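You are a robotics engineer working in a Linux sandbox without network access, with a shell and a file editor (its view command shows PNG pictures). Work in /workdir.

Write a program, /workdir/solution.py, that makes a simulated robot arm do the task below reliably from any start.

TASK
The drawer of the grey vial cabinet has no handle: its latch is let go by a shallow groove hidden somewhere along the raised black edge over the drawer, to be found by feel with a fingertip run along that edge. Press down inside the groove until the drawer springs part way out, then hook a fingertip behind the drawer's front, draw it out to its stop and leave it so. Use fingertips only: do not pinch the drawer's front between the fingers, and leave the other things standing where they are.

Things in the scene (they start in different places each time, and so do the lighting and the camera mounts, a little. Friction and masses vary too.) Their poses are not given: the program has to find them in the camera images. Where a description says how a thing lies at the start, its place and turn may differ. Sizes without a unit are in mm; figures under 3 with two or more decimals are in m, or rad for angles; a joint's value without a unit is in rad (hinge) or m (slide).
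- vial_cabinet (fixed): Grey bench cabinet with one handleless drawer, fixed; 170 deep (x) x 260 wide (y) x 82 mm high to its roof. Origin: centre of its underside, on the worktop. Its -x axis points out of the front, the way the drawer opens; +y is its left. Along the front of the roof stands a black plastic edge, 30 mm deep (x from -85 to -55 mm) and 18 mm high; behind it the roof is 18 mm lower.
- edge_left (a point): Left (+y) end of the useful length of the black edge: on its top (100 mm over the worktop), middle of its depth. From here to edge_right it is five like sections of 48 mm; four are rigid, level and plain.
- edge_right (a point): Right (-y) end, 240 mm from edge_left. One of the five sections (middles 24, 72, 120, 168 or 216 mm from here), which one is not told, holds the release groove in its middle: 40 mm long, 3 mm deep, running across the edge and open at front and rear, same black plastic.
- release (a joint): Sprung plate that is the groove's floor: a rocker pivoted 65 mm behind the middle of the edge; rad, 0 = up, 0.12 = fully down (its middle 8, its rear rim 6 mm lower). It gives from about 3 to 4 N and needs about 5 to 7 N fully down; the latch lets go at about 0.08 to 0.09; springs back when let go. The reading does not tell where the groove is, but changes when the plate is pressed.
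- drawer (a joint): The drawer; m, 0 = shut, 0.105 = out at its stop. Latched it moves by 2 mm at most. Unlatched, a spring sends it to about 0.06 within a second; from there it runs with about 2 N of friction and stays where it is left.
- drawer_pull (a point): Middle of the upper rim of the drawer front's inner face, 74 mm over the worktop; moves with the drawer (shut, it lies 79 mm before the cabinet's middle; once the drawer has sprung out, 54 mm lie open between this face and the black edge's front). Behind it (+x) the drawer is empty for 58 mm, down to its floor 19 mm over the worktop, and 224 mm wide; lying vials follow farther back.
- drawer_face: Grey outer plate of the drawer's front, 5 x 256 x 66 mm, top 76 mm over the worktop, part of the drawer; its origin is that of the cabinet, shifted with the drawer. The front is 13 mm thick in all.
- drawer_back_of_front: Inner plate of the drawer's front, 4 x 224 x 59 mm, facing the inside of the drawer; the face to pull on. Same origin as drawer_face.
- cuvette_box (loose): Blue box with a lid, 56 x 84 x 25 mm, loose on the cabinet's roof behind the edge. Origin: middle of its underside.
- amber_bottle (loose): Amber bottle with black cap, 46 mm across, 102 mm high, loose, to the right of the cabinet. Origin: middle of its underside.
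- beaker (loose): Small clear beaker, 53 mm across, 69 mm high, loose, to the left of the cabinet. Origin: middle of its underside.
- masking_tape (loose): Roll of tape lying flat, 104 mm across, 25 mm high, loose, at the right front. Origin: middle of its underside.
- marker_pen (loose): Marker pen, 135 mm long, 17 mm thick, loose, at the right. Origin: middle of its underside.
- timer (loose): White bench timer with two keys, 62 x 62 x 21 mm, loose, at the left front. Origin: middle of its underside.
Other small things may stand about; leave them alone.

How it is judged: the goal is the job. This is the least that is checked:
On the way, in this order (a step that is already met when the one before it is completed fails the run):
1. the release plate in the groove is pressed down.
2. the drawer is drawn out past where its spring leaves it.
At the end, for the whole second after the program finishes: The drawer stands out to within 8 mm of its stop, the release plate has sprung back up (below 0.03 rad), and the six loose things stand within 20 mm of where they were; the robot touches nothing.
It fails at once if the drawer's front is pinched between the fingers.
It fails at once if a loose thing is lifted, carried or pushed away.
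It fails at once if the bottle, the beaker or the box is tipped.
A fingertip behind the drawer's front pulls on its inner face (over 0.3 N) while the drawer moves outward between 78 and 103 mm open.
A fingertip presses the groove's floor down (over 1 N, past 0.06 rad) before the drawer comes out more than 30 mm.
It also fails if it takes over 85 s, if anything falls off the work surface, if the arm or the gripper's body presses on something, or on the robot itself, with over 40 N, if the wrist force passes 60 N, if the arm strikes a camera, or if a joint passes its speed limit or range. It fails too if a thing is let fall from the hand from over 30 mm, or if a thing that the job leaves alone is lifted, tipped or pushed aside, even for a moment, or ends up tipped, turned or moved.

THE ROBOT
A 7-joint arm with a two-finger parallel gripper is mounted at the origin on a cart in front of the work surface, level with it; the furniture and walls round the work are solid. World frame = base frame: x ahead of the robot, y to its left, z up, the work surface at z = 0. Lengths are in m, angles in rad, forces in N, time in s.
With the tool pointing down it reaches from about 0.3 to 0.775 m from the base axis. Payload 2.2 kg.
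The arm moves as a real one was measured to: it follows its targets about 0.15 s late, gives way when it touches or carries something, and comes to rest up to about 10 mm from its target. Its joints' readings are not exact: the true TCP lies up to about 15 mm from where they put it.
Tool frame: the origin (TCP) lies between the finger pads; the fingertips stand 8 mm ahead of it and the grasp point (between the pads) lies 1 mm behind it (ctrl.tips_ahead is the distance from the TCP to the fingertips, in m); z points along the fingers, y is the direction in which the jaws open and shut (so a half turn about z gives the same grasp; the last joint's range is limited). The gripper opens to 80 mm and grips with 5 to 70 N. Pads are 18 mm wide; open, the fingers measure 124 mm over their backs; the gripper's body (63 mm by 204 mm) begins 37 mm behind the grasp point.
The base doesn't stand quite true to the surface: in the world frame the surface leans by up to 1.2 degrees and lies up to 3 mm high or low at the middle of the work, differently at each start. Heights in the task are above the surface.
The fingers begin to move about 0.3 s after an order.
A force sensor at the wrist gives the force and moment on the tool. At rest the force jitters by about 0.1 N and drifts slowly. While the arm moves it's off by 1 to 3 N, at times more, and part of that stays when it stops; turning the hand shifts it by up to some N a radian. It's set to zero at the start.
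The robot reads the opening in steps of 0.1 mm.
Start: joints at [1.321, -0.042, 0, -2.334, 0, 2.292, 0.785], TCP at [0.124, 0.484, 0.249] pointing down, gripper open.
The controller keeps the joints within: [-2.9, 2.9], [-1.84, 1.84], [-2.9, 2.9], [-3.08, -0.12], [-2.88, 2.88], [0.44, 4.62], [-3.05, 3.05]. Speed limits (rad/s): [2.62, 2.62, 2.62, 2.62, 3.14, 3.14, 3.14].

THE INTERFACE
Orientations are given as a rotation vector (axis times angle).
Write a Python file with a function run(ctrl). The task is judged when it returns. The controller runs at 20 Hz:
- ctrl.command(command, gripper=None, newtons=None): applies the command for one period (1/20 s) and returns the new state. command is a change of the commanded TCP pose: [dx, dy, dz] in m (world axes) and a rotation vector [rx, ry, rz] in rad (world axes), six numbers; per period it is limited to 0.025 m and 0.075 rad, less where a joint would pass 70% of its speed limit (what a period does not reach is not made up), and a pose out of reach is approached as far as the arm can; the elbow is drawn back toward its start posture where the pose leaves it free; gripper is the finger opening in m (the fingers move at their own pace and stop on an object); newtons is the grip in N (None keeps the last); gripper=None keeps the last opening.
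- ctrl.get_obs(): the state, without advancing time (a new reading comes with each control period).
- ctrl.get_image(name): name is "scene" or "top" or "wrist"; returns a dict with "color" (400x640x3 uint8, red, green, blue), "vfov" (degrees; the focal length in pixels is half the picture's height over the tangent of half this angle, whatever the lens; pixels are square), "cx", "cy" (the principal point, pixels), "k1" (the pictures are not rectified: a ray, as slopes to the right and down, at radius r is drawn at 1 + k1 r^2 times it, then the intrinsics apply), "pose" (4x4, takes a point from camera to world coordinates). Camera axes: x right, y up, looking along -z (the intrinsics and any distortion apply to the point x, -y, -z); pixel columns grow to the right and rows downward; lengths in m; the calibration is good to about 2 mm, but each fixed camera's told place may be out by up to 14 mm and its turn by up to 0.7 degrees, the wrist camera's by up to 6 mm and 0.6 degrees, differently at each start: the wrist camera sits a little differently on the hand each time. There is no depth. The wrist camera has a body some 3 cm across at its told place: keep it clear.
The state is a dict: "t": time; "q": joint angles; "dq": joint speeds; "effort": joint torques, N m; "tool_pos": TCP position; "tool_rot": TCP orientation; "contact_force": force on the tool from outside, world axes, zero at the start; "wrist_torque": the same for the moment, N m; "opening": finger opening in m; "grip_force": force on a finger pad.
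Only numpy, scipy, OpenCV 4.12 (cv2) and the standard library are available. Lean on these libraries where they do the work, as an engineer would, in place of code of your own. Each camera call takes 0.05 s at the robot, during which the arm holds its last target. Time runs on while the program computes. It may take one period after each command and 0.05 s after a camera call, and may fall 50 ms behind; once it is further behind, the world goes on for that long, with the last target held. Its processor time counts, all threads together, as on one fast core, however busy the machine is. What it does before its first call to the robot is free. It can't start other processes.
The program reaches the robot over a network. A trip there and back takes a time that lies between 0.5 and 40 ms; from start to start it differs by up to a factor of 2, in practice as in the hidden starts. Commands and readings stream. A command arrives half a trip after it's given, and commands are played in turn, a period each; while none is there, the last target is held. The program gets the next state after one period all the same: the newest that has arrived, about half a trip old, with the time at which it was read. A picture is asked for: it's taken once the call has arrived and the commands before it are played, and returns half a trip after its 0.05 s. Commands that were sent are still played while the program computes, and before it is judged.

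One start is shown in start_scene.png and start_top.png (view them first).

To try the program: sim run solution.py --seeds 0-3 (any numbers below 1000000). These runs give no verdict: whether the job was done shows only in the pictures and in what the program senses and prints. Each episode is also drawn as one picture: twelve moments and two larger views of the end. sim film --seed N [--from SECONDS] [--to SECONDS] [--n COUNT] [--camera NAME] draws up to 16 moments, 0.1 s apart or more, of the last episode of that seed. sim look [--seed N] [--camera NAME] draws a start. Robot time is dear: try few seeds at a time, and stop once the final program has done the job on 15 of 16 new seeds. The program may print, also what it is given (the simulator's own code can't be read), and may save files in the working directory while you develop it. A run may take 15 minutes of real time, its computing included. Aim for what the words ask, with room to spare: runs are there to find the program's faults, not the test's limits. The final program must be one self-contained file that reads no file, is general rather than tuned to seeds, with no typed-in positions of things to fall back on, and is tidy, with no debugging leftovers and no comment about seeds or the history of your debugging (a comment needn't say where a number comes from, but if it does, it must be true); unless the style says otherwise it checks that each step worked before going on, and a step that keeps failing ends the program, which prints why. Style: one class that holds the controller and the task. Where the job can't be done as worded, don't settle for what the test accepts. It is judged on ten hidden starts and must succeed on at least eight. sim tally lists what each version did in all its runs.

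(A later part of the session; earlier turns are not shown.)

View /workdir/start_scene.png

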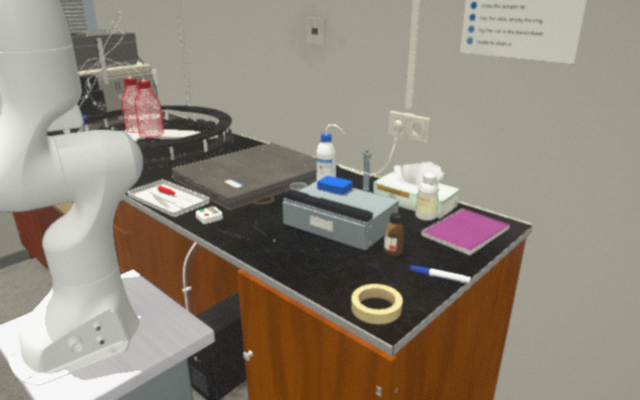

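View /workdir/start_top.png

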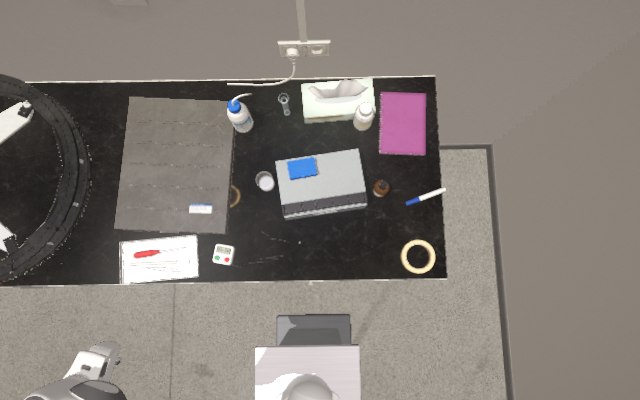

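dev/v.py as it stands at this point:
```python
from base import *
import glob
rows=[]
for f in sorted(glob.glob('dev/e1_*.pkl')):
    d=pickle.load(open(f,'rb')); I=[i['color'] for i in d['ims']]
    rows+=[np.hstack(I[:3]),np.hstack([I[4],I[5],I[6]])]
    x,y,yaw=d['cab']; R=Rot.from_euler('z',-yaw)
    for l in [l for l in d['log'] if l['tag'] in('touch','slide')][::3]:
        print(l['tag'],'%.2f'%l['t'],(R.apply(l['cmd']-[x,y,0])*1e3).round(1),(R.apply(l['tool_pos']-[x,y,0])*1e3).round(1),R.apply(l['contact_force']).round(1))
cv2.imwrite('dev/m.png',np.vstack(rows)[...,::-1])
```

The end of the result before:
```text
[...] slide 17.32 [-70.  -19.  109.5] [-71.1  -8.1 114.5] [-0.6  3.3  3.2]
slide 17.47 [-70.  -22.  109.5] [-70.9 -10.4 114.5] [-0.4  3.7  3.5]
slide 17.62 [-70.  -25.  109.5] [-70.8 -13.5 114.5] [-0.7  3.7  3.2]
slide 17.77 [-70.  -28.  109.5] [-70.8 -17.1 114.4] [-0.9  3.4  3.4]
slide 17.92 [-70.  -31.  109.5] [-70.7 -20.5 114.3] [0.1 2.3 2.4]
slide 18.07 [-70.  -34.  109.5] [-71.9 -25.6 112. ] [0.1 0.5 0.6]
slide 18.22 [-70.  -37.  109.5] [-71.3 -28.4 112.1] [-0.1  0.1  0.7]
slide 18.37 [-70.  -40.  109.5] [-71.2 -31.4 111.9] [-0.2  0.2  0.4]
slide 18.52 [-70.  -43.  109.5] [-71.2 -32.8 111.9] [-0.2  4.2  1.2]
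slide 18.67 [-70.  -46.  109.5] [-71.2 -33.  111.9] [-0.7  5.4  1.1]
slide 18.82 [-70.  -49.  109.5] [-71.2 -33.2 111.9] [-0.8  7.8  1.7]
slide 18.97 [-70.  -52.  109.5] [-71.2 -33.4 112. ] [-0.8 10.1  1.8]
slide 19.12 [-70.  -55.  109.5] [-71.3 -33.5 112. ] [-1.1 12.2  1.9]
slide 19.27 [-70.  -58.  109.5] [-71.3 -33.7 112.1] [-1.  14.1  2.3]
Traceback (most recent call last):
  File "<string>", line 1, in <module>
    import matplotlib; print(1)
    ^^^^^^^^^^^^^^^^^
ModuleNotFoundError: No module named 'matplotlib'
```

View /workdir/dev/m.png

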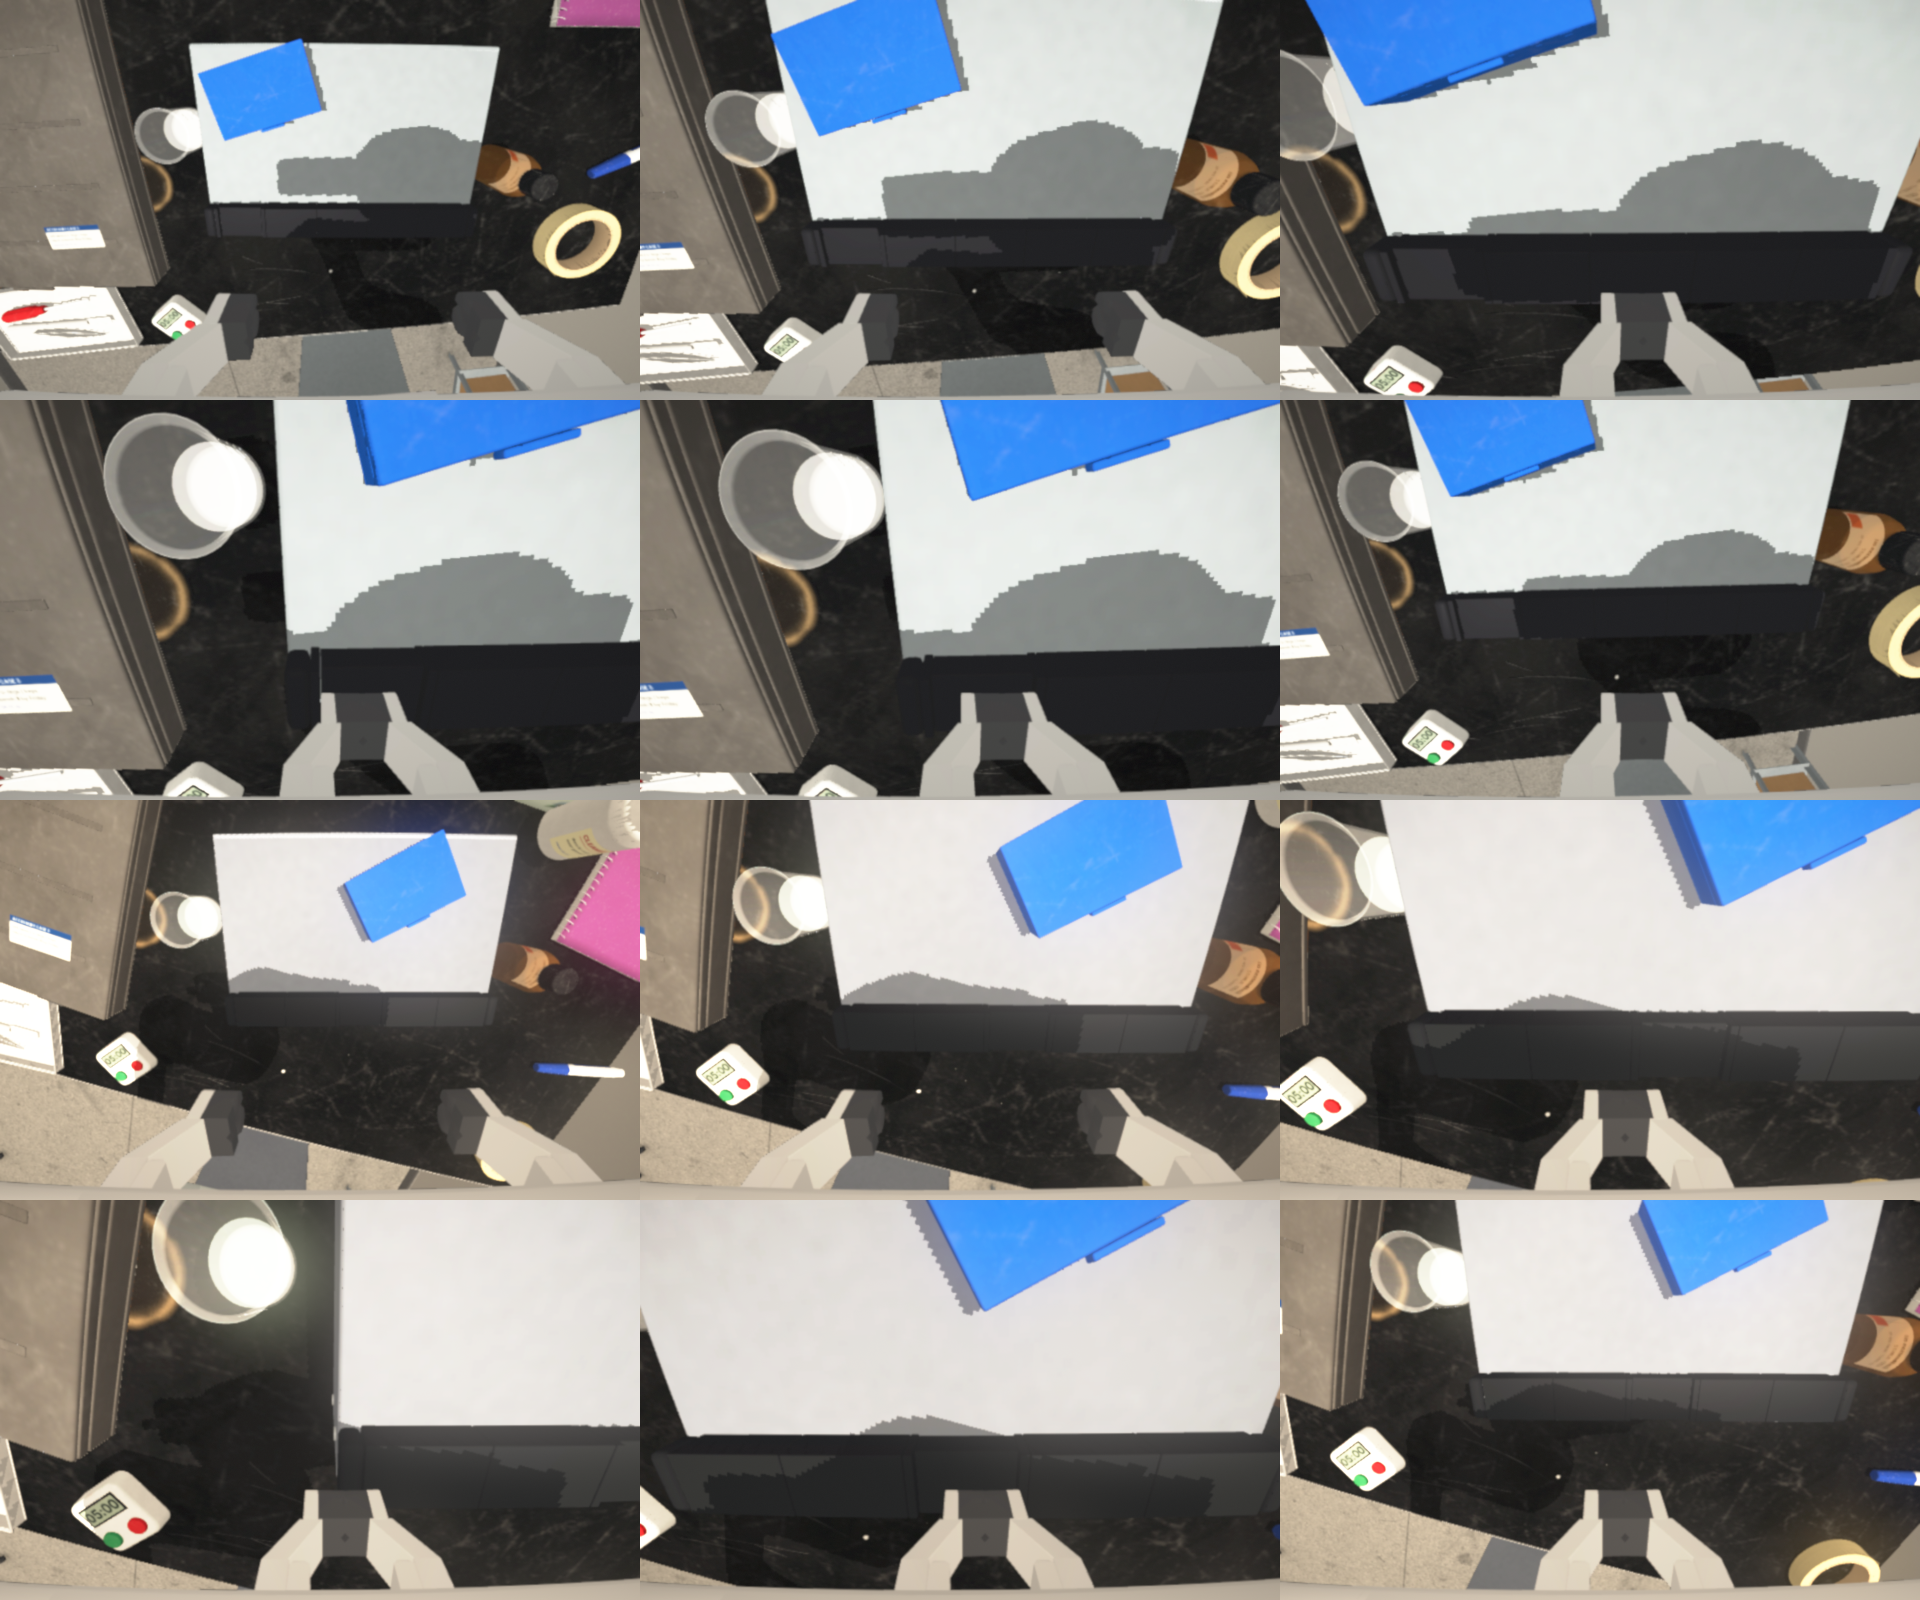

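```bash
cd /workdir; cat > solution.py <<'E'
"""Open the handleless drawer of the vial cabinet.

The cameras locate the cabinet. The shut fingertips run along its black edge
until they drop into the groove and meet its far wall, and press the groove's
floor. Then one finger of the wide open hand draws the drawer out to its stop.

Unless named otherwise, points and forces are in the cabinet's frame (m, N).
"""
import cv2
import numpy as np
from scipy.ndimage import gaussian_filter1d
from scipy.optimize import least_squares
from scipy.spatial.transform import Rotation

PERIOD = 0.05
DEADLINE = 80.0
TRIES = 3

# The cabinet.
ROOF_FRONT, ROOF_BACK, ROOF_HALF_WIDTH, ROOF_Z = -0.055, 0.085, 0.130, 0.082
EDGE_X, EDGE_FRONT, EDGE_Z = -0.070, -0.085, 0.100
OUTER_SECTION_Y = 0.096
GROOVE_LENGTH, GROOVE_DEPTH = 0.040, 0.003
INNER_FACE_X, OUTER_FACE_X, RIM_Z, FACE_TOP_Z = -0.079, -0.092, 0.074, 0.076
DRAWER_STOP = 0.105

# The hand.
FULL_OPENING = 0.080
TIP_THICKNESS = 0.014
FINGER_THICKNESS = 0.022
POINTING_DOWN = Rotation.from_euler("x", np.pi)

# The way of working.
TOUCH_FORCE, SLIDE_FORCE, PRESS_FORCE, STOP_FORCE = 2.5, 4.0, 11.0, 9.0
SLIDE_SPEED, PULL_SPEED = 0.018, 0.020
HOOK_DEPTH = 0.011
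ROOF_VIEW = (-0.040, 0.0, 0.265)
DRAWER_VIEW = (-0.095, 0.0, 0.310)


class StepFailed(Exception):
    """A step of the task did not work."""


def project(image, points):
    """Pixels at which world points are drawn in a camera's picture."""
    pose = image["pose"]
    local = (points - pose[:3, 3]) @ pose[:3, :3]
    slopes = local[..., :2] * [1, -1] / -local[..., 2:]
    focal = image["color"].shape[0] / 2 / np.tan(np.radians(image["vfov"]) / 2)
    stretch = 1 + image["k1"] * np.sum(slopes ** 2, axis=-1, keepdims=True)
    return focal * stretch * slopes + [image["cx"], image["cy"]]


def colours_at(image, grid):
    """Colours seen at a two-dimensional grid of world points."""
    pixels = project(image, grid).astype(np.float32)
    return cv2.remap(image["color"].astype(np.float32), pixels, None,
                     cv2.INTER_LINEAR, borderMode=cv2.BORDER_REPLICATE)


def roof_outline():
    """Points round the grey part of the roof, and the outward normal at each."""
    corners = np.array([[ROOF_FRONT, -ROOF_HALF_WIDTH, ROOF_Z],
                        [ROOF_BACK, -ROOF_HALF_WIDTH, ROOF_Z],
                        [ROOF_BACK, ROOF_HALF_WIDTH, ROOF_Z],
                        [ROOF_FRONT, ROOF_HALF_WIDTH, ROOF_Z]])
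    shares = np.linspace(0.04, 0.96, 40)
    sides = np.roll(corners, -1, axis=0) - corners
    normals = np.cross(sides, [0, 0, 1]) / np.linalg.norm(sides, axis=1)[:, None]
    points = corners[:, None] + shares[:, None] * sides[:, None]
    return points.reshape(-1, 3), np.repeat(normals, len(shares), axis=0)


class DrawerOpener:
    """The controller and the task."""

    def __init__(self, ctrl):
        self.ctrl = ctrl
        self.obs = ctrl.get_obs()
        self.target_pos = np.array(self.obs["tool_pos"])
        self.target_rot = Rotation.from_rotvec(self.obs["tool_rot"])
        self.opening = FULL_OPENING
        self.force_zero = np.zeros(3)
        self.deadline = DEADLINE
        self.origin = np.zeros(3)  # The cabinet's frame in the world.
        self.axes = np.eye(3)

    # Frames and readings

    def to_world(self, points):
        return np.asarray(points) @ self.axes.T + self.origin

    def tips_of(self, tcp, rotation):
        tips = tcp + rotation.apply([0, 0, self.ctrl.tips_ahead])
        return (tips - self.origin) @ self.axes

    @property
    def tips(self):
        """Where the point midway between the fingertips is."""
        return self.tips_of(self.obs["tool_pos"], Rotation.from_rotvec(self.obs["tool_rot"]))

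    @property
    def target(self):
        """Where that point is commanded to be."""
        return self.tips_of(self.target_pos, self.target_rot)

    @property
    def force(self):
        return (self.obs["contact_force"] - self.force_zero) @ self.axes

    # Motion

    def command(self, tips, rotation=None):
        """Aim the fingertips at a point for one period."""
        if self.obs["t"] > self.deadline:
            raise StepFailed("time ran out")
        if rotation is None:
            rotation = self.target_rot
        tcp = self.to_world(tips) - rotation.apply([0, 0, self.ctrl.tips_ahead])
        change = np.r_[tcp - self.target_pos, (rotation * self.target_rot.inv()).as_rotvec()]
        self.obs = self.ctrl.command(change, gripper=self.opening, newtons=30)
        self.target_pos, self.target_rot = tcp, rotation

    def drive(self, velocity):
        self.command(self.target + np.asarray(velocity) * PERIOD)

    @staticmethod
    def periods(seconds):
        return range(round(seconds / PERIOD))

    def wait(self, seconds):
        """Hold still; returns the mean raw force meanwhile, in world axes."""
        readings = []
        for _ in self.periods(seconds):
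            self.command(self.target)
            readings.append(self.obs["contact_force"])
        return np.mean(readings, axis=0)

    def tare(self):
        self.force_zero = self.wait(0.3)

    def move(self, goal, turn=None, speed=0.15):
        """Go smoothly to a point; turn is the hand's yaw relative to the cabinet."""
        start, start_rot = self.target, self.target_rot
        shift, spin = goal - start, np.zeros(3)
        if turn is not None:
            end_rot = (Rotation.from_matrix(self.axes) * Rotation.from_euler("z", turn)
                       * POINTING_DOWN)
            spin = (end_rot * start_rot.inv()).as_rotvec()
        seconds = max(np.linalg.norm(shift) / speed, np.linalg.norm(spin) / 0.8, 0.5)
        for phase in np.linspace(0, np.pi, round(seconds / PERIOD) + 1)[1:]:
            share = (1 - np.cos(phase)) / 2
            self.command(start + share * shift, Rotation.from_rotvec(share * spin) * start_rot)

    def steer(self, goal):
        """Velocity of the target that brings the measured fingertips to a point."""
        return np.clip(2.0 * (goal - self.tips), -0.015, 0.015)

    def settle(self, goal):
        """Work off the distance by which the arm rests short of a point."""
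        self.wait(0.2)
        for _ in self.periods(2.0):
            if np.abs(goal - self.tips).max() < 0.001:
                break
            self.drive(self.steer(goal))

    def rise(self, height):
        self.move(np.r_[self.target[:2], height], speed=0.06)

    # Vision

    def match_roof(self, image, centre, reach, yaws):
        """Place the cabinet roughly: its roof is a bright rectangle on a dark ground."""
        cell, margin = 0.004, 44
        span = np.arange(-reach - margin * cell, reach + margin * cell, cell)
        x, y = np.meshgrid(centre[0] + span, centre[1] + span, indexing="ij")
        plan = colours_at(image, np.dstack([x, y, np.full_like(x, ROOF_Z)])).max(axis=2)
        plan = np.sqrt(plan)  # Weakens shadows on the roof.
        a, b = np.mgrid[-margin:margin + 1, -margin:margin + 1] * cell
        matches = []
        for yaw in yaws:
            u = a * np.cos(yaw) + b * np.sin(yaw)
            v = b * np.cos(yaw) - a * np.sin(yaw)
            outside = np.max([ROOF_FRONT - u, u - ROOF_BACK, abs(v) - ROOF_HALF_WIDTH], axis=0)
            scores = cv2.matchTemplate(plan, np.float32(outside < 0), cv2.TM_CCOEFF_NORMED,
                                       mask=np.float32(outside < 0.02))
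            _, score, _, (col, row) = cv2.minMaxLoc(np.nan_to_num(scores, posinf=0))
            matches.append((score, row + margin, col + margin, yaw))
        score, row, col, yaw = max(matches)
        if score < 0.6:
            return False
        self.origin = np.array([x[row, col], y[row, col], 0.0])
        self.axes = Rotation.from_euler("z", yaw).as_matrix()
        return True

    def fit_roof(self, image):
        """The cabinet's origin and axes fitted to its roof's outline, or None."""
        outline, normals = roof_outline()

        def frame(change):
            return (self.origin + change[:3],
                    self.axes @ Rotation.from_rotvec(change[3:]).as_matrix())

        def placed(change, points):
            origin, axes = frame(change)
            return points @ axes.T + origin

        def misfit(change, pixels, across):
            return np.sum((project(image, placed(change, outline)) - pixels) * across, axis=1)

        change = np.zeros(6)
        for reach, tolerance in ((0.018, 3.0), (0.008, 1.0), (0.004, 0.5)):
            offsets = np.linspace(-reach, reach, 81)
            rays = placed(change, outline[:, None] + offsets[:, None] * normals[:, None])
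            brightness = np.sqrt(colours_at(image, rays).max(axis=2))
            slope = gaussian_filter1d(brightness, 0.001 / (offsets[1] - offsets[0]), order=1)
            drawn = project(image, rays)
            pixels = drawn[np.arange(len(rays)), slope.argmin(axis=1)]
            across = drawn[:, -1] - drawn[:, 0]
            across /= np.linalg.norm(across, axis=1, keepdims=True)
            fit = least_squares(misfit, change, args=(pixels, across), loss="cauchy",
                                f_scale=tolerance, x_scale="jac")
            change = fit.x
        agreeing = (np.abs(fit.fun) < 1.5).reshape(4, -1).mean(axis=1)
        origin, axes = frame(change)
        if agreeing.mean() < 0.6 or agreeing.min() < 0.25 or axes[2, 2] < np.cos(0.08):
            return None
        return origin, axes

    def locate_cabinet(self):
        """Search the arm's reach from above, then look closely with the wrist camera."""
        yaws = np.radians(np.arange(-60, 61, 3))
        if not any(self.match_roof(self.ctrl.get_image("top"), (0.55, 0.0), 0.35, yaws)
                   for _ in range(TRIES)):
            raise StepFailed("the top camera does not show the cabinet")
        self.opening = 0.0
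        for _ in range(TRIES):
            self.move(ROOF_VIEW, turn=0.0, speed=0.25)
            self.wait(0.6)
            image = self.ctrl.get_image("wrist")
            yaws = np.arctan2(self.axes[1, 0], self.axes[0, 0]) + np.radians(np.arange(-6, 7, 2))
            if self.match_roof(image, self.origin, 0.06, yaws):
                frame = self.fit_roof(image)
                if frame is not None:
                    self.origin, self.axes = frame
                    return
        raise StepFailed("the wrist camera does not show the cabinet's outline")

    def measure_drawer(self):
        """Look down on the drawer; returns how far it stands out."""
        self.move(DRAWER_VIEW, turn=0.0)
        self.wait(0.5)
        image = self.ctrl.get_image("wrist")
        raise StepFailed("todo")

    # The latch

    def touch_edge(self, y):
        """Set the shut fingertips down on the middle of the edge's depth."""
        self.settle(np.array([EDGE_X, y, self.target[2]]))
        if self.obs["opening"] > 0.003:
            raise StepFailed("the fingers did not shut")
        self.tare()
        while self.force[2] < TOUCH_FORCE:
            if self.tips[2] < EDGE_Z - 0.015:
                raise StepFailed("the fingertips did not meet the black edge")
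            self.drive(np.r_[self.steer([EDGE_X, y, 0])[:2], -0.010])

    def feel_for_groove(self, way):
        """Run along the edge toward +y or -y (way); returns the groove's middle, or None."""
        start = -way * (OUTER_SECTION_Y + 0.010)
        self.move([EDGE_X, start, EDGE_Z + 0.020], turn=0.0)
        self.touch_edge(start)
        for _ in self.periods(0.6):
            self.drive([0, 0, 0.002 * (self.force[2] - SLIDE_FORCE)])
        trail, load = [self.tips] * 20, SLIDE_FORCE
        while way * self.tips[1] < OUTER_SECTION_Y + 0.022:
            tips, force = self.tips, self.force
            trail.append(tips)
            if tips[2] < trail[-15][2] - GROOVE_DEPTH / 2:
                load = SLIDE_FORCE / 2
            if tips[2] < trail[0][2] - 0.014:
                raise StepFailed("the fingertips slipped off the black edge")
            drag = -way * force[1]
            stalled = abs(tips[1] - trail[-6][1]) < 0.001
            if drag > 16 or (stalled and drag > 4 + 1.5 * max(force[2], 1)):
                middle = tips[1] - way * (GROOVE_LENGTH / 2 - TIP_THICKNESS)
                self.origin += self.axes[:, 2] * (tips[2] - (EDGE_Z - GROOVE_DEPTH))
                self.move([self.target[0], middle, EDGE_Z + 0.004], speed=0.04)
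                return middle
            self.drive([0.4 * self.steer([EDGE_X, 0, 0])[0], way * SLIDE_SPEED,
                        np.clip(0.0015 * (force[2] - load), -0.006, 0.006)])
        self.rise(EDGE_Z + 0.030)
        return None

    def press_groove(self, y):
        """Push the groove's floor down as far as it goes, hold it there, and lift off."""
        self.touch_edge(y)
        for _ in self.periods(4.0):
            if self.force[2] > PRESS_FORCE:
                break
            self.drive([0, 0, -0.010])
        self.wait(1.0)
        self.rise(EDGE_Z + 0.030)

    def unlatch(self):
        """Find and press the groove; returns how far the drawer sprang out."""
        for attempt in range(TRIES):
            groove = self.feel_for_groove(way=1 if attempt % 2 else -1)
            if groove is None:
                trouble = "no groove was felt along the edge"
                continue
            self.press_groove(groove)
            out = self.measure_drawer()
            if out > 0.040:
                return out
            trouble = f"after the press the drawer stood only {out * 1000:.0f} mm out"
        raise StepFailed(trouble)

    # The drawer

    def hook(self, out):
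        """Lower one fingertip behind the front, its pad facing it; False if it is blocked.

        The jaws lie wide open along the pull, so the other finger hangs far ahead
        of the drawer and touches nothing.
        """
        pad_x = INNER_FACE_X - out + min(
            0.016, (EDGE_FRONT - INNER_FACE_X + out - FINGER_THICKNESS) / 2)
        above = np.array([pad_x - FULL_OPENING / 2, 0.0, EDGE_Z + 0.020])
        self.opening = FULL_OPENING
        self.move(above + [0, 0, 0.030], turn=-np.pi / 2)
        self.move(above)
        self.settle(above)
        if self.obs["opening"] < FULL_OPENING - 0.005:
            raise StepFailed("the fingers did not open")
        self.tare()
        while (left := self.tips[2] - (RIM_Z - HOOK_DEPTH)) > 0.001:
            if np.linalg.norm(self.force) > 6:
                return False
            self.drive(np.r_[self.steer(above)[:2], -np.clip(2 * left, 0.006, 0.030)])
        return True

    def pull(self):
        """Draw the hooked drawer out until its stop is felt, and back away from the face."""
        line = np.array([0.0, 0.0, RIM_Z - HOOK_DEPTH])
        stop_x = INNER_FACE_X - DRAWER_STOP - FULL_OPENING / 2
        self.tare()
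        while self.force[0] < STOP_FORCE and self.tips[0] > stop_x - 0.020:
            self.drive(np.r_[-PULL_SPEED, 0.4 * self.steer(line)[1:]])
        self.wait(0.3)
        clear = self.tips[0] + 0.005
        for _ in self.periods(2.5):
            if self.tips[0] > clear:
                break
            self.drive([PULL_SPEED, 0, 0])

    def draw_out(self, out):
        for _ in range(TRIES):
            if self.hook(out):
                self.pull()
            self.rise(EDGE_Z + 0.040)
            out = self.measure_drawer()
            if out > DRAWER_STOP - 0.005:
                return out
        raise StepFailed(f"the drawer came only {out * 1000:.0f} mm out")

    def run(self):
        try:
            self.locate_cabinet()
            out = self.draw_out(self.unlatch())
            print(f"Done: the drawer stands {out * 1000:.0f} mm out.")
        except StepFailed as failure:
            print(f"Stopped: {failure}.")
            self.deadline = np.inf
            self.rise(max(self.target[2], EDGE_Z + 0.040))


def run(ctrl):
    DrawerOpener(ctrl).run()
E
cat > dev/wrap.py <<'E'

import pickle,sys
np.set_printoptions(precision=1,suppress=True,linewidth=150)
class Spy:
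    def __init__(s,c): s.c=c; s.ims=[]; s.tips_ahead=c.tips_ahead; s.get_obs=c.get_obs; s.command=c.command
    def get_image(s,n):
        i=s.c.get_image(n); s.ims.append(dict(i,name=n,origin=s.o.origin.copy(),axes=s.o.axes.copy(),obs=s.o.obs,who=sys._getframe(1).f_code.co_name)); return i
class Dev(DrawerOpener):
    log=None; tag=''
    def command(s,*a,**k):
        super().command(*a,**k); s.log.append((s.tag,sys._getframe(2).f_code.co_name,s.obs['t'],s.target,s.tips,s.force))
def wrap(n):
    def f(s,*a,**k):
        old=s.tag; s.tag=n; o0=s.origin.copy(); r=getattr(DrawerOpener,n)(s,*a,**k); s.tag=old
        print('%.1f'%s.obs['t'],n,r if not isinstance(r,float) else round(r*1e3,1),'tips',s.tips*1e3,'F',s.force,'dO',(s.origin-o0)*1e3, Rotation.from_matrix(s.axes).as_euler('xyz',degrees=True) if n=='locate_cabinet' else '')
        if n=='hook': s.ctrl.get_image('wrist')
        return r
    setattr(Dev,n,f)
for n in 'locate_cabinet touch_edge feel_for_groove press_groove measure_drawer hook pull'.split(): wrap(n)
def run(c):
    sp=Spy(c); o=Dev(sp); sp.o=o; o.log=[]
    try: o.run()
    finally:
        k=int(sp.ims[0]['pose'][0,3]*1e7); print('id',k)
        pickle.dump(dict(ims=sp.ims,log=o.log),open('/workdir/dev/r_%d.pkl'%k,'wb'))
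E
cat > dev/go.sh <<'E'
cd /workdir; cat solution.py dev/wrap.py > dev/d.py; sim run dev/d.py --seeds $1
E
cat > dev/l.py <<'E'
import pickle,sys,numpy as np
np.set_printoptions(precision=1,suppress=True,linewidth=150)
d=pickle.load(open('dev/r_%s.pkl'%sys.argv[1],'rb'))
for l in [l for l in d['log'] if float(sys.argv[2])<=l[2]<=float(sys.argv[3])][::int(sys.argv[4])]: print(l[0],l[1],'%.2f'%l[2],l[3]*1e3,l[4]*1e3,l[5])
E
sh dev/go.sh 1-2
```

```text
seed 1: ran (26.84 s, 0.27 s of it while the program computed)
  peaks (forces smoothed over 0.04 s; joint_speed as a share of its limit): {'wrist_N': 16.55, 'joint_speed': 0.26}
  printed:
    3.8 locate_cabinet None tips [-44.8  24.1 256.8] F [-0.2  0.4 -0.1] dO [689.  -10.8   5.8] [ 0.   0.6 18.4]
    8.8 touch_edge None tips [-70.3 106.  100.4] F [-2.2  0.6  5.3] dO [0. 0. 0.] 
    16.9 feel_for_groove 0.2 tips [-68.   -3.8  97.9] F [-0.1 -0.1 -0.3] dO [-0.  -0.  -0.1] 
    20.2 touch_edge None tips [-74.5   1.8  97.2] F [-2.8  1.2  3. ] dO [0. 0. 0.] 
    23.2 press_groove None tips [-62.5  -3.2 119.2] F [ 0.5 -0.5 -0. ] dO [0. 0. 0.] 
    Stopped: todo.
    id 3893589
seed 2: ran (24.39 s, 0.28 s of it while the program computed)
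  peaks (forces smoothed over 0.04 s; joint_speed as a share of its limit): {'wrist_N': 16.59, 'joint_speed': 0.25}
  printed:
    3.7 locate_cabinet None tips [-28.1  19.5 256. ] F [-0.2 -0.5  0.3] dO [657.   -7.4   7.3] [ 0.7 -0.8 -7.9]
    8.8 touch_edge None tips [-69.9 106.  101.5] F [-1.3 -0.6  3. ] dO [0. 0. 0.] 
    13.8 feel_for_groove 54.5 tips [-70.   50.5  97.8] F [ 0.3 -1.1 -0.6] dO [-0.  -0.   0.8] 
    17.2 touch_edge None tips [-74.4  53.3  97.2] F [-1.6 -0.6  2.6] dO [0. 0. 0.] 
    20.7 press_groove None tips [-62.2  55.9 119.1] F [ 0.5  0.4 -0.3] dO [0. 0. 0.] 
    Stopped: todo.
    id 3548923
seed 1 drawn, picture: /workdir/pics/film_12_1.png
seed 2 drawn, picture: /workdir/pics/film_12_2.png
2 run
```

```bash
cd /workdir; python3 dev/l.py 3548923 8.5 21 3; cat > dev/v.py <<'E'
import pickle,sys,cv2,numpy as np
I=[]
for k in sys.argv[1:]:
    I+=[i['color'] for i in pickle.load(open('dev/r_%s.pkl'%k,'rb'))['ims'] if i['name']=='wrist']
n=2 if len(I)<=4 else 4
while len(I)%n: I.append(I[0]*0)
cv2.imwrite('dev/m.png',np.vstack([np.hstack(I[i:i+n]) for i in range(0,len(I),n)])[...,::-1])
E
python3 dev/v.py 3893589 3548923
```

View /workdir/dev/m.png

```text
touch_edge touch_edge 8.53 [-62.8 106.5  97.6] [-70.  106.  101.7] [ 0.6 -0.1 -0.2]
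touch_edge touch_edge 8.68 [-62.8 106.5  96.1] [-69.9 106.  101.5] [-1.2 -0.4  2.3]
feel_for_groove feel_for_groove 8.82 [-62.8 106.5  95. ] [-69.9 106.  101.5] [-1.3 -0.6  3.4]
feel_for_groove feel_for_groove 8.97 [-62.8 106.5  94.9] [-69.9 106.  101.5] [-1.4 -0.7  4.2]
feel_for_groove feel_for_groove 9.12 [-62.8 106.5  95. ] [-69.9 106.  101.5] [-1.4 -0.7  4.5]
feel_for_groove feel_for_groove 9.28 [-62.8 106.5  95.1] [-69.9 106.  101.4] [-1.3 -0.6  4.7]
feel_for_groove feel_for_groove 9.43 [-62.8 105.6  95.4] [-69.9 106.  101.4] [-1.6 -0.6  5. ]
feel_for_groove feel_for_groove 9.57 [-62.8 102.9  95.6] [-69.9 105.9 101.4] [-2.   0.3  5.2]
feel_for_groove feel_for_groove 9.72 [-62.9 100.2  95.9] [-69.9 105.8 101.4] [-2.7  2.   5.9]
feel_for_groove feel_for_groove 9.88 [-62.9  97.5  96.4] [-69.8 105.7 101.4] [-3.6  3.8  6.8]
feel_for_groove feel_for_groove 10.03 [-62.9  94.8  97.1] [-69.8 105.5 101.4] [-4.3  5.8  7.5]
feel_for_groove feel_for_groove 10.18 [-62.9  92.1  97.9] [-69.7 105.4 101.4] [-4.4  6.9  7.6]
feel_for_groove feel_for_groove 10.32 [-63.   89.4  98.2] [-67.9 100.6 101.5] [0.4 1.4 0.8]
feel_for_groove feel_for_groove 10.47 [-63.4  86.7  97.6] [-65.6  92.2 101.4] [-0.5  1.6  1.7]
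feel_for_groove feel_for_groove 10.62 [-63.9  84.   97.2] [-65.3  91.2 101.3] [-0.5  2.2  3.5]
feel_for_groove feel_for_groove 10.78 [-64.5  81.3  97.2] [-65.3  91.1 101.3] [-1.5  4.3  5.4]
feel_for_groove feel_for_groove 10.93 [-65.   78.6  97.6] [-65.3  91.  101.2] [-2.2  5.7  7. ]
feel_for_groove feel_for_groove 11.07 [-65.6  75.9  98.3] [-65.3  90.9 101.2] [-1.8  7.1  6.8]
feel_for_groove feel_for_groove 11.22 [-66.2  73.2  98.9] [-64.8  88.4 101.2] [-0.7  6.   6.1]
feel_for_groove feel_for_groove 11.38 [-66.9  70.5  99.3] [-64.1  83.4 101.1] [-0.3  4.4  5.1]
feel_for_groove feel_for_groove 11.53 [-67.6  67.8  99.6] [-63.9  79.7 101.1] [0.3 4.5 4.5]
feel_for_groove feel_for_groove 11.68 [-68.3  65.1  99.7] [-64.2  76.7 101. ] [0.3 3.9 4.5]
feel_for_groove feel_for_groove 11.82 [-69.   62.4  99.9] [-64.7  73.4 100.9] [0.9 3.5 4.5]
feel_for_groove feel_for_groove 11.97 [-69.6  59.7 100. ] [-65.1  71.2 100.9] [1.5 4.6 4.4]
feel_for_groove feel_for_groove 12.12 [-70.2  57.  100. ] [-65.6  68.8 100.9] [1.4 4.3 3.6]
feel_for_groove feel_for_groove 12.28 [-70.7  54.3  99.9] [-66.2  65.9 100.9] [1.3 3.8 4.1]
feel_for_groove feel_for_groove 12.43 [-71.1  51.6  99.9] [-66.8  63.  100.8] [1.  4.6 4.1]
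feel_for_groove feel_for_groove 12.57 [-71.5  48.9  99.9] [-67.8  59.5 100.1] [1.2 0.9 0.1]
feel_for_groove feel_for_groove 12.72 [-71.6  46.2  99.6] [-69.7  54.1  97.8] [1.  1.  1.5]
feel_for_groove feel_for_groove 12.88 [-71.6  43.5  99.6] [-69.8  52.3  97.8] [-0.1  2.7  2.3]
feel_for_groove feel_for_groove 13.03 [-71.7  40.8  99.7] [-69.8  49.8  97.8] [-0.1  2.4  2.5]
feel_for_groove feel_for_groove 13.18 [-71.7  38.1  99.7] [-69.8  48.7  97.8] [0.4 4.5 1.4]
feel_for_groove feel_for_groove 13.32 [-71.7  35.4  99.6] [-69.8  48.5  97.8] [0.2 6.8 1.6]
feel_for_groove feel_for_groove 13.47 [-71.7  39.3  99.9] [-69.8  48.5  97. ] [0.4 7.8 1.4]
feel_for_groove feel_for_groove 13.62 [-71.7  47.9 102.2] [-69.9  48.7  97.1] [1.  3.6 0.3]
feel_for_groove feel_for_groove 13.78 [-71.7  54.  103.9] [-69.9  49.4  97.4] [ 0.5 -0.3 -0.2]
touch_edge settle 13.93 [-71.7  54.5 104. ] [-70.4  54.2  98.8] [0.3 0.7 0.2]
touch_edge settle 14.07 [-71.6  54.3 104.4] [-70.6  56.5  99.7] [ 0.3 -0.  -0.1]
touch_edge settle 14.22 [-71.5  53.7 105.7] [-70.5  56.5  99.7] [ 0.1  0.1 -0.4]
touch_edge settle 14.38 [-71.3  53.1 107. ] [-70.3  56.6 100.4] [ 0.4 -0.2 -0.5]
touch_edge settle 14.53 [-71.3  52.5 107.9] [-69.7  56.7 101.9] [-0.2 -0.1 -0.7]
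touch_edge settle 14.68 [-71.4  51.8 108.4] [-69.3  56.8 103. ] [ 0.2  0.4 -0.2]
touch_edge settle 14.82 [-71.7  51.2 108.6] [-69.   56.3 103.5] [ 0.   0.1 -0.4]
touch_edge settle 14.97 [-72.   50.7 108.8] [-68.8  55.5 103.6] [-0.1 -0.2 -0.3]
touch_edge settle 15.12 [-72.4  50.4 108.9] [-68.8  55.1 103.7] [ 0.1  0.3 -0.1]
touch_edge settle 15.28 [-72.7  50.3 109. ] [-69.1  54.9 103.7] [-0.2  0.1 -0.2]
touch_edge tare 15.43 [-72.7  50.3 109. ] [-69.5  54.7 103.9] [ 0.2  0.2 -0.2]
touch_edge tare 15.57 [-72.7  50.3 109. ] [-69.7  54.6 104. ] [-0.1  0.3 -0.1]
touch_edge touch_edge 15.72 [-72.8  50.3 107.5] [-69.8  54.6 104. ] [ 0.1 -0.   0.1]
touch_edge touch_edge 15.88 [-72.8  50.3 106. ] [-70.4  54.4 103.5] [-0.1  0.1  0.1]
touch_edge touch_edge 16.02 [-72.6  50.3 104.5] [-71.3  54.1 102.7] [ 0.2 -0.2  0.2]
touch_edge touch_edge 16.18 [-72.1  50.5 103. ] [-72.   54.  102.2] [-0.2 -0.1 -0.1]
touch_edge touch_edge 16.32 [-71.5  50.6 101.5] [-72.5  53.8 101.8] [ 0.4 -0.1  0.1]
touch_edge touch_edge 16.48 [-70.7  50.8 100. ] [-72.8  53.8 101.5] [ 0.3 -0.2 -0.3]
touch_edge touch_edge 16.62 [-69.8  51.1  98.5] [-73.   53.7 101.3] [ 0.1  0.  -0.2]
touch_edge touch_edge 16.77 [-68.9  51.3  97. ] [-73.2  53.7 101. ] [ 0.  -0.3 -0.2]
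touch_edge touch_edge 16.93 [-67.9  51.6  95.5] [-73.7  53.5  99.6] [-0.  -0.4  0.3]
touch_edge touch_edge 17.07 [-66.7  51.9  94. ] [-74.3  53.3  98. ] [ 0.4  0.1 -0.1]
press_groove press_groove 17.23 [-65.8  52.2  92.5] [-74.3  53.3  97.2] [-2.3 -0.3  2.6]
press_groove press_groove 17.38 [-65.8  52.2  91. ] [-74.3  53.3  97.2] [-2.9 -0.5  3.3]
press_groove press_groove 17.52 [-65.8  52.2  89.5] [-74.4  53.3  97.1] [-3.3 -0.7  4.5]
press_groove press_groove 17.68 [-65.8  52.2  88. ] [-74.4  53.3  97. ] [-3.6 -0.7  5.9]
press_groove press_groove 17.82 [-65.8  52.2  86.5] [-74.5  53.3  96.9] [-4.  -0.6  7.3]
press_groove press_groove 17.98 [-65.8  52.2  85. ] [-74.5  53.3  96.8] [-5.2 -0.9  8.6]
press_groove press_groove 18.12 [-65.8  52.2  83.5] [-75.1  53.2  95.8] [-7.4  0.1  9.6]
press_groove press_groove 18.27 [-65.8  52.2  82. ] [-76.1  53.2  94.1] [-7.9  0.2 10.2]
press_groove press_groove 18.43 [-65.8  52.2  80.5] [-76.8  53.2  92.9] [-8.9  0.  10.8]
press_groove press_groove 18.57 [-65.8  52.2  79. ] [-77.6  53.2  91.5] [-9.3  0.5  9.2]
press_groove press_groove 18.73 [-65.8  52.2  77.5] [-78.9  53.2  89.3] [-9.4  0.2 10.1]
press_groove press_groove 18.88 [-65.8  52.2  76.5] [-79.2  53.3  88.6] [-10.5  -0.3  12.3]
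press_groove press_groove 19.02 [-65.8  52.2  76.5] [-79.2  53.3  88.7] [-10.6  -0.3  12.5]
press_groove press_groove 19.18 [-65.8  52.2  76.5] [-79.2  53.2  88.7] [-10.7  -0.2  12.6]
press_groove press_groove 19.32 [-65.8  52.2  76.5] [-79.2  53.3  88.6] [-10.7  -0.1  12.6]
press_groove press_groove 19.48 [-65.8  52.2  76.5] [-79.2  53.2  88.6] [-10.4  -0.2  12.6]
press_groove press_groove 19.62 [-65.8  52.2  76.5] [-79.1  53.3  88.7] [-10.6  -0.3  12.4]
press_groove press_groove 19.77 [-65.8  52.2  76.5] [-79.2  53.3  88.7] [-10.5  -0.2  12.6]
press_groove rise 19.93 [-65.8  52.2  78.1] [-79.1  53.3  88.7] [-10.6  -0.2  12.5]
press_groove rise 20.07 [-65.8  52.2  86. ] [-79.2  53.3  88.7] [-10.4  -0.2  12.5]
press_groove rise 20.23 [-65.8  52.2  98.6] [-78.8  53.4  89.3] [-10.3  -0.6   9.4]
press_groove rise 20.38 [-65.8  52.2 112.4] [-74.3  53.5  96.7] [-4.1 -2.3  4.4]
press_groove rise 20.52 [-65.8  52.2 123.7] [-65.7  54.8 107.1] [-0.5  0.1 -1.1]
press_groove rise 20.68 [-65.8  52.2 129.6] [-62.3  55.8 116. ] [ 0.3  0.6 -0.3]
measure_drawer measure_drawer 20.82 [-66.3  51.3 132.8] [-62.2  56.  124.4] [-0.6 -0.3  0.6]
measure_drawer measure_drawer 20.98 [-68.6  47.2 147.2] [-62.5  55.9 127.8] [ 0.4 -0.1 -0.2]
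```

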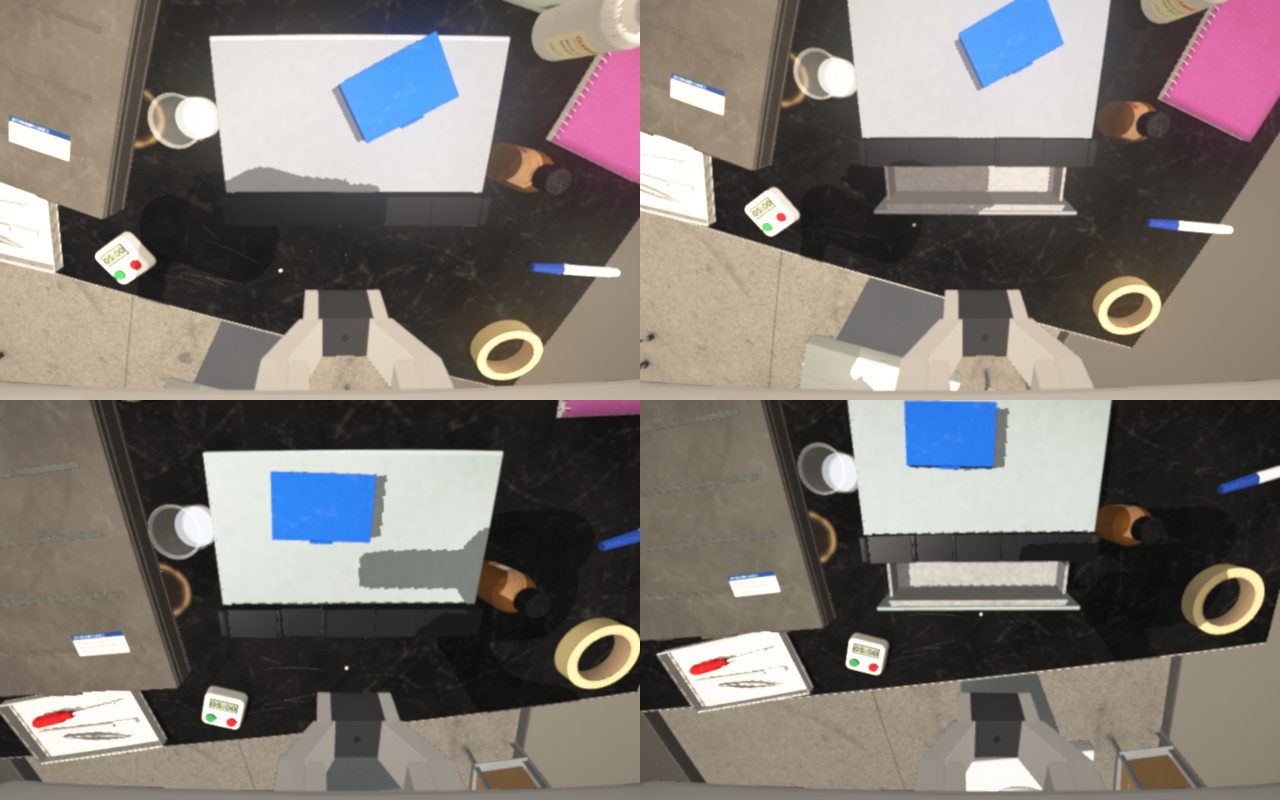

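```bash
cd /workdir; cat > dev/p.py <<'E'
s=open('solution.py').read()
def rep(a,b):
    global s
    assert s.count(a)==1,a
    s=s.replace(a,b)
def between(a,b,new):
    global s
    i=s.index(a); j=s.index(b,i); s=s[:i]+new+s[j:]
rep('from scipy.spatial','from scipy.signal import find_peaks\nfrom scipy.spatial')
rep('TIP_THICKNESS = 0.014','PAD_WIDTH = 0.018')
rep('POINTING_DOWN = Rotation.from_euler("x", np.pi)','''# Pointing down with the jaws along the drawer's travel: the shut fingertips are
# then at their narrowest along the edge.
HAND_ATTITUDE = Rotation.from_euler("xz", [np.pi, np.pi / 2])''')
rep('2.5, 4.0, 11.0, 9.0','2.5, 3.5, 12.0, 9.0')
between('ROOF_VIEW =','\n\nclass StepFailed','VIEWPOINT = (-0.120, 0.020, 0.320)\n')
rep('''    """Points round the grey part of the roof, and the outward normal at each."""''','''    """Points round the grey roof as seen from the viewpoint, and their outward normals."""''')
rep('''    return points.reshape''','''    points[-1, :, 2] = EDGE_Z  # At the front, the black edge's top bounds the view.
    return points.reshape''')
between('    def move(','        seconds = max','''    def move(self, goal, speed=0.15):
        """Go smoothly to a point, with the hand square to the cabinet."""
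        start, start_rot = self.target, self.target_rot
        shift = goal - start
        spin = (Rotation.from_matrix(self.axes) * HAND_ATTITUDE * start_rot.inv()).as_rotvec()
''')
rep('self.move(ROOF_VIEW, turn=0.0, speed=0.25)\n            self.wait(0.6)\n            image = self.ctrl.get_image("wrist")','image = self.look()')
rep('''    def match_roof(''','''    def look(self):
        """A wrist camera picture of the roof and the drawer from above."""
        self.move(VIEWPOINT, speed=0.2)
        self.wait(0.6)
        return self.ctrl.get_image("wrist")

    def match_roof(''')
between('        self.move(DRAWER_VIEW','    # The latch','''        outs = np.arange(0.0, DRAWER_STOP + 0.012, 0.0005)
        x, y = np.meshgrid(OUTER_FACE_X - outs, np.linspace(-0.10, 0.12, 45))
        grid = np.dstack([x, y, np.full_like(x, FACE_TOP_Z)])
        for _ in range(TRIES):
            image = self.look()
            frame = self.fit_roof(image)
            if frame is None:
                continue
            origin, axes = frame
            brightness = np.log(colours_at(image, grid @ axes.T + origin).max(axis=2) + 10)
            # The front is the outermost step from bright to dark.
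            darkening = np.median(-gaussian_filter1d(brightness, 2, order=1), axis=0)
            steps, _ = find_peaks(darkening, height=0.04)
            return outs[steps[-1]] if len(steps) else 0.0
        raise StepFailed("the drawer's opening could not be measured")

''')
rep('EDGE_Z + 0.020], turn=0.0)','EDGE_Z + 0.020])')
rep('(GROOVE_LENGTH / 2 - TIP_THICKNESS)','(GROOVE_LENGTH - PAD_WIDTH) / 2')
rep('start = -way * (OUTER_SECTION_Y + 0.010)','start = -way * (OUTER_SECTION_Y + 0.008)')
rep('OUTER_SECTION_Y + 0.022','OUTER_SECTION_Y + 0.025')
between('        for _ in self.periods(4.0):','        self.rise(EDGE_Z + 0.030)\n\n    def unlatch','''        touching = self.target
        for _ in self.periods(4.0):
            if self.force[2] > PRESS_FORCE:
                break
            self.drive(np.r_[0.002 * self.force[:2], -0.014])  # Yields sideways.
        self.wait(1.0)
        self.move(touching, speed=0.05)
''')
rep('''        for attempt in range(TRIES):
            groove = self.feel_for_groove(way=1 if attempt % 2 else -1)
''','''        # Friction digs the fingertips in when they slide toward the base, so go outward first.
        way = 1 if self.origin @ self.axes[:, 1] > 0 else -1
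        for attempt in range(TRIES):
            groove = self.feel_for_groove(way * (-1) ** attempt)
''')
rep('        self.move(above + [0, 0, 0.030], turn=-np.pi / 2)\n','')
open('solution.py','w').write(s)
E
python3 dev/p.py && sh dev/go.sh 2-4
```

```text
seed 2: ran (45.01 s, 0.29 s of it while the program computed)
  peaks (forces smoothed over 0.04 s; joint_speed as a share of its limit): {'wrist_N': 15.11, 'joint_speed': 0.3}
  printed:
    4.1 locate_cabinet None tips [-110.2   39.7  314. ] F [ 0.2 -0.1  0.1] dO [665.4 -11.5   8.5] [ 0.  -1.8 -8. ]
    9.6 touch_edge None tips [ -69.8 -104.1   99.5] F [-1.5 -0.   3.3] dO [0. 0. 0.] 
    21.3 feel_for_groove 57.4 tips [-67.   65.4  98.3] F [-0.1  0.6  0.1] dO [-0.1  0.   1.9] 
    24.5 touch_edge None tips [-73.9  56.4  96.9] F [-1.8 -0.3  3. ] dO [0. 0. 0.] 
    27.8 press_groove None tips [-61.9  59.  117. ] F [ 0.7 -0.3 -0.1] dO [0. 0. 0.] 
    29.4 measure_drawer 60.5 tips [-117.9   23.5  318.7] F [-0.1  0.1  0.1] dO [0. 0. 0.] 
    34.6 hook True tips [-162.9   -0.1   63.9] F [-0.1  0.2  0.1] dO [0. 0. 0.] 
    40.8 pull None tips [-224.3    0.5   65.7] F [0.3 0.8 0.3] dO [0. 0. 0.] 
    43.6 measure_drawer 106.0 tips [-119.9   18.7  318.4] F [0.3 0.1 0.3] dO [0. 0. 0.] 
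    Done: the drawer stands 106 mm out.
    id 3548923
seed 3: ran (42.5 s, 0.28 s of it while the program computed)
  peaks (forces smoothed over 0.04 s; joint_speed as a share of its limit): {'wrist_N': 18.08, 'joint_speed': 0.33}
  printed:
    4.1 locate_cabinet None tips [-113.9   14.7  317.5] F [-0.1 -0.2 -0.1] dO [600.9 -52.    5.9] [-0.4 -2.  -9.6]
    9.8 touch_edge None tips [ -70.  -104.1   97.9] F [-3.6  0.1  7.5] dO [0. 0. 0.] 
    18.7 feel_for_groove 5.1 tips [-69.2  12.7 100.6] F [ 0.   0.7 -0.5] dO [ 0. -0. -0.] 
    22.4 touch_edge None tips [-73.2   4.7  96.6] F [-6.2 -0.3  9. ] dO [0. 0. 0.] 
    25.6 press_groove None tips [-59.9   5.8 115. ] F [0.4 0.  0.2] dO [0. 0. 0.] 
    27.2 measure_drawer 61.0 tips [-117.2   18.7  318.9] F [0.2 0.1 0. ] dO [0. 0. 0.] 
    32.4 hook True tips [-163.4   -0.    63.6] F [-0.3 -0.2 -0.1] dO [0. 0. 0.] 
    38.2 pull None tips [-222.     0.5   65.2] F [-0.3  0.1  0.2] dO [0. 0. 0.] 
    41.1 measure_drawer 105.5 tips [-119.8   17.4  318.3] F [-0.2  0.3  0.2] dO [0. 0. 0.] 
    Done: the drawer stands 106 mm out.
    id 3463400
seed 4: ran (38.71 s, 0.3 s of it while the program computed)
  peaks (forces smoothed over 0.04 s; joint_speed as a share of its limit): {'wrist_N': 18.02, 'joint_speed': 0.28}
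  printed:
    4.1 locate_cabinet None tips [-138.8   20.9  317.5] F [-0.1  0.2 -0.2] dO [648.7 -72.6   4.1] [ -1.2  -0.7 -19.1]
    9.1 touch_edge None tips [ -69.9 -104.1  105.2] F [-3.1 -0.4  4.6] dO [0. 0. 0.] 
    15.1 feel_for_groove -45.0 tips [-66.6 -36.8  98.8] F [-0.2  0.1 -0.2] dO [-0.   0.1  6.2] 
    18.2 touch_edge None tips [-74.1 -45.8  96.9] F [-4.9 -0.6  6.4] dO [0. 0. 0.] 
    21.5 press_groove None tips [-60.4 -43.9 116.8] F [-1.   0.4  0.3] dO [0. 0. 0.] 
    23.1 measure_drawer 60.5 tips [-118.5   21.6  319.3] F [0.4 0.  0.2] dO [0. 0. 0.] 
    28.4 hook True tips [-162.9    0.2   63.9] F [ 0.1 -0.2 -0.2] dO [0. 0. 0.] 
    34.5 pull None tips [-223.1   -0.4   65.3] F [-0.1 -0.  -0.8] dO [0. 0. 0.] 
    37.3 measure_drawer 106.0 tips [-120.6   21.9  318.4] F [-0.2 -0.  -0.4] dO [0. 0. 0.] 
    Done: the drawer stands 106 mm out.
    id 3864937
seed 2 drawn, picture: /workdir/pics/film_15_2.png
seed 3 drawn, picture: /workdir/pics/film_15_3.png
seed 4 drawn, picture: /workdir/pics/film_15_4.png
3 run
```

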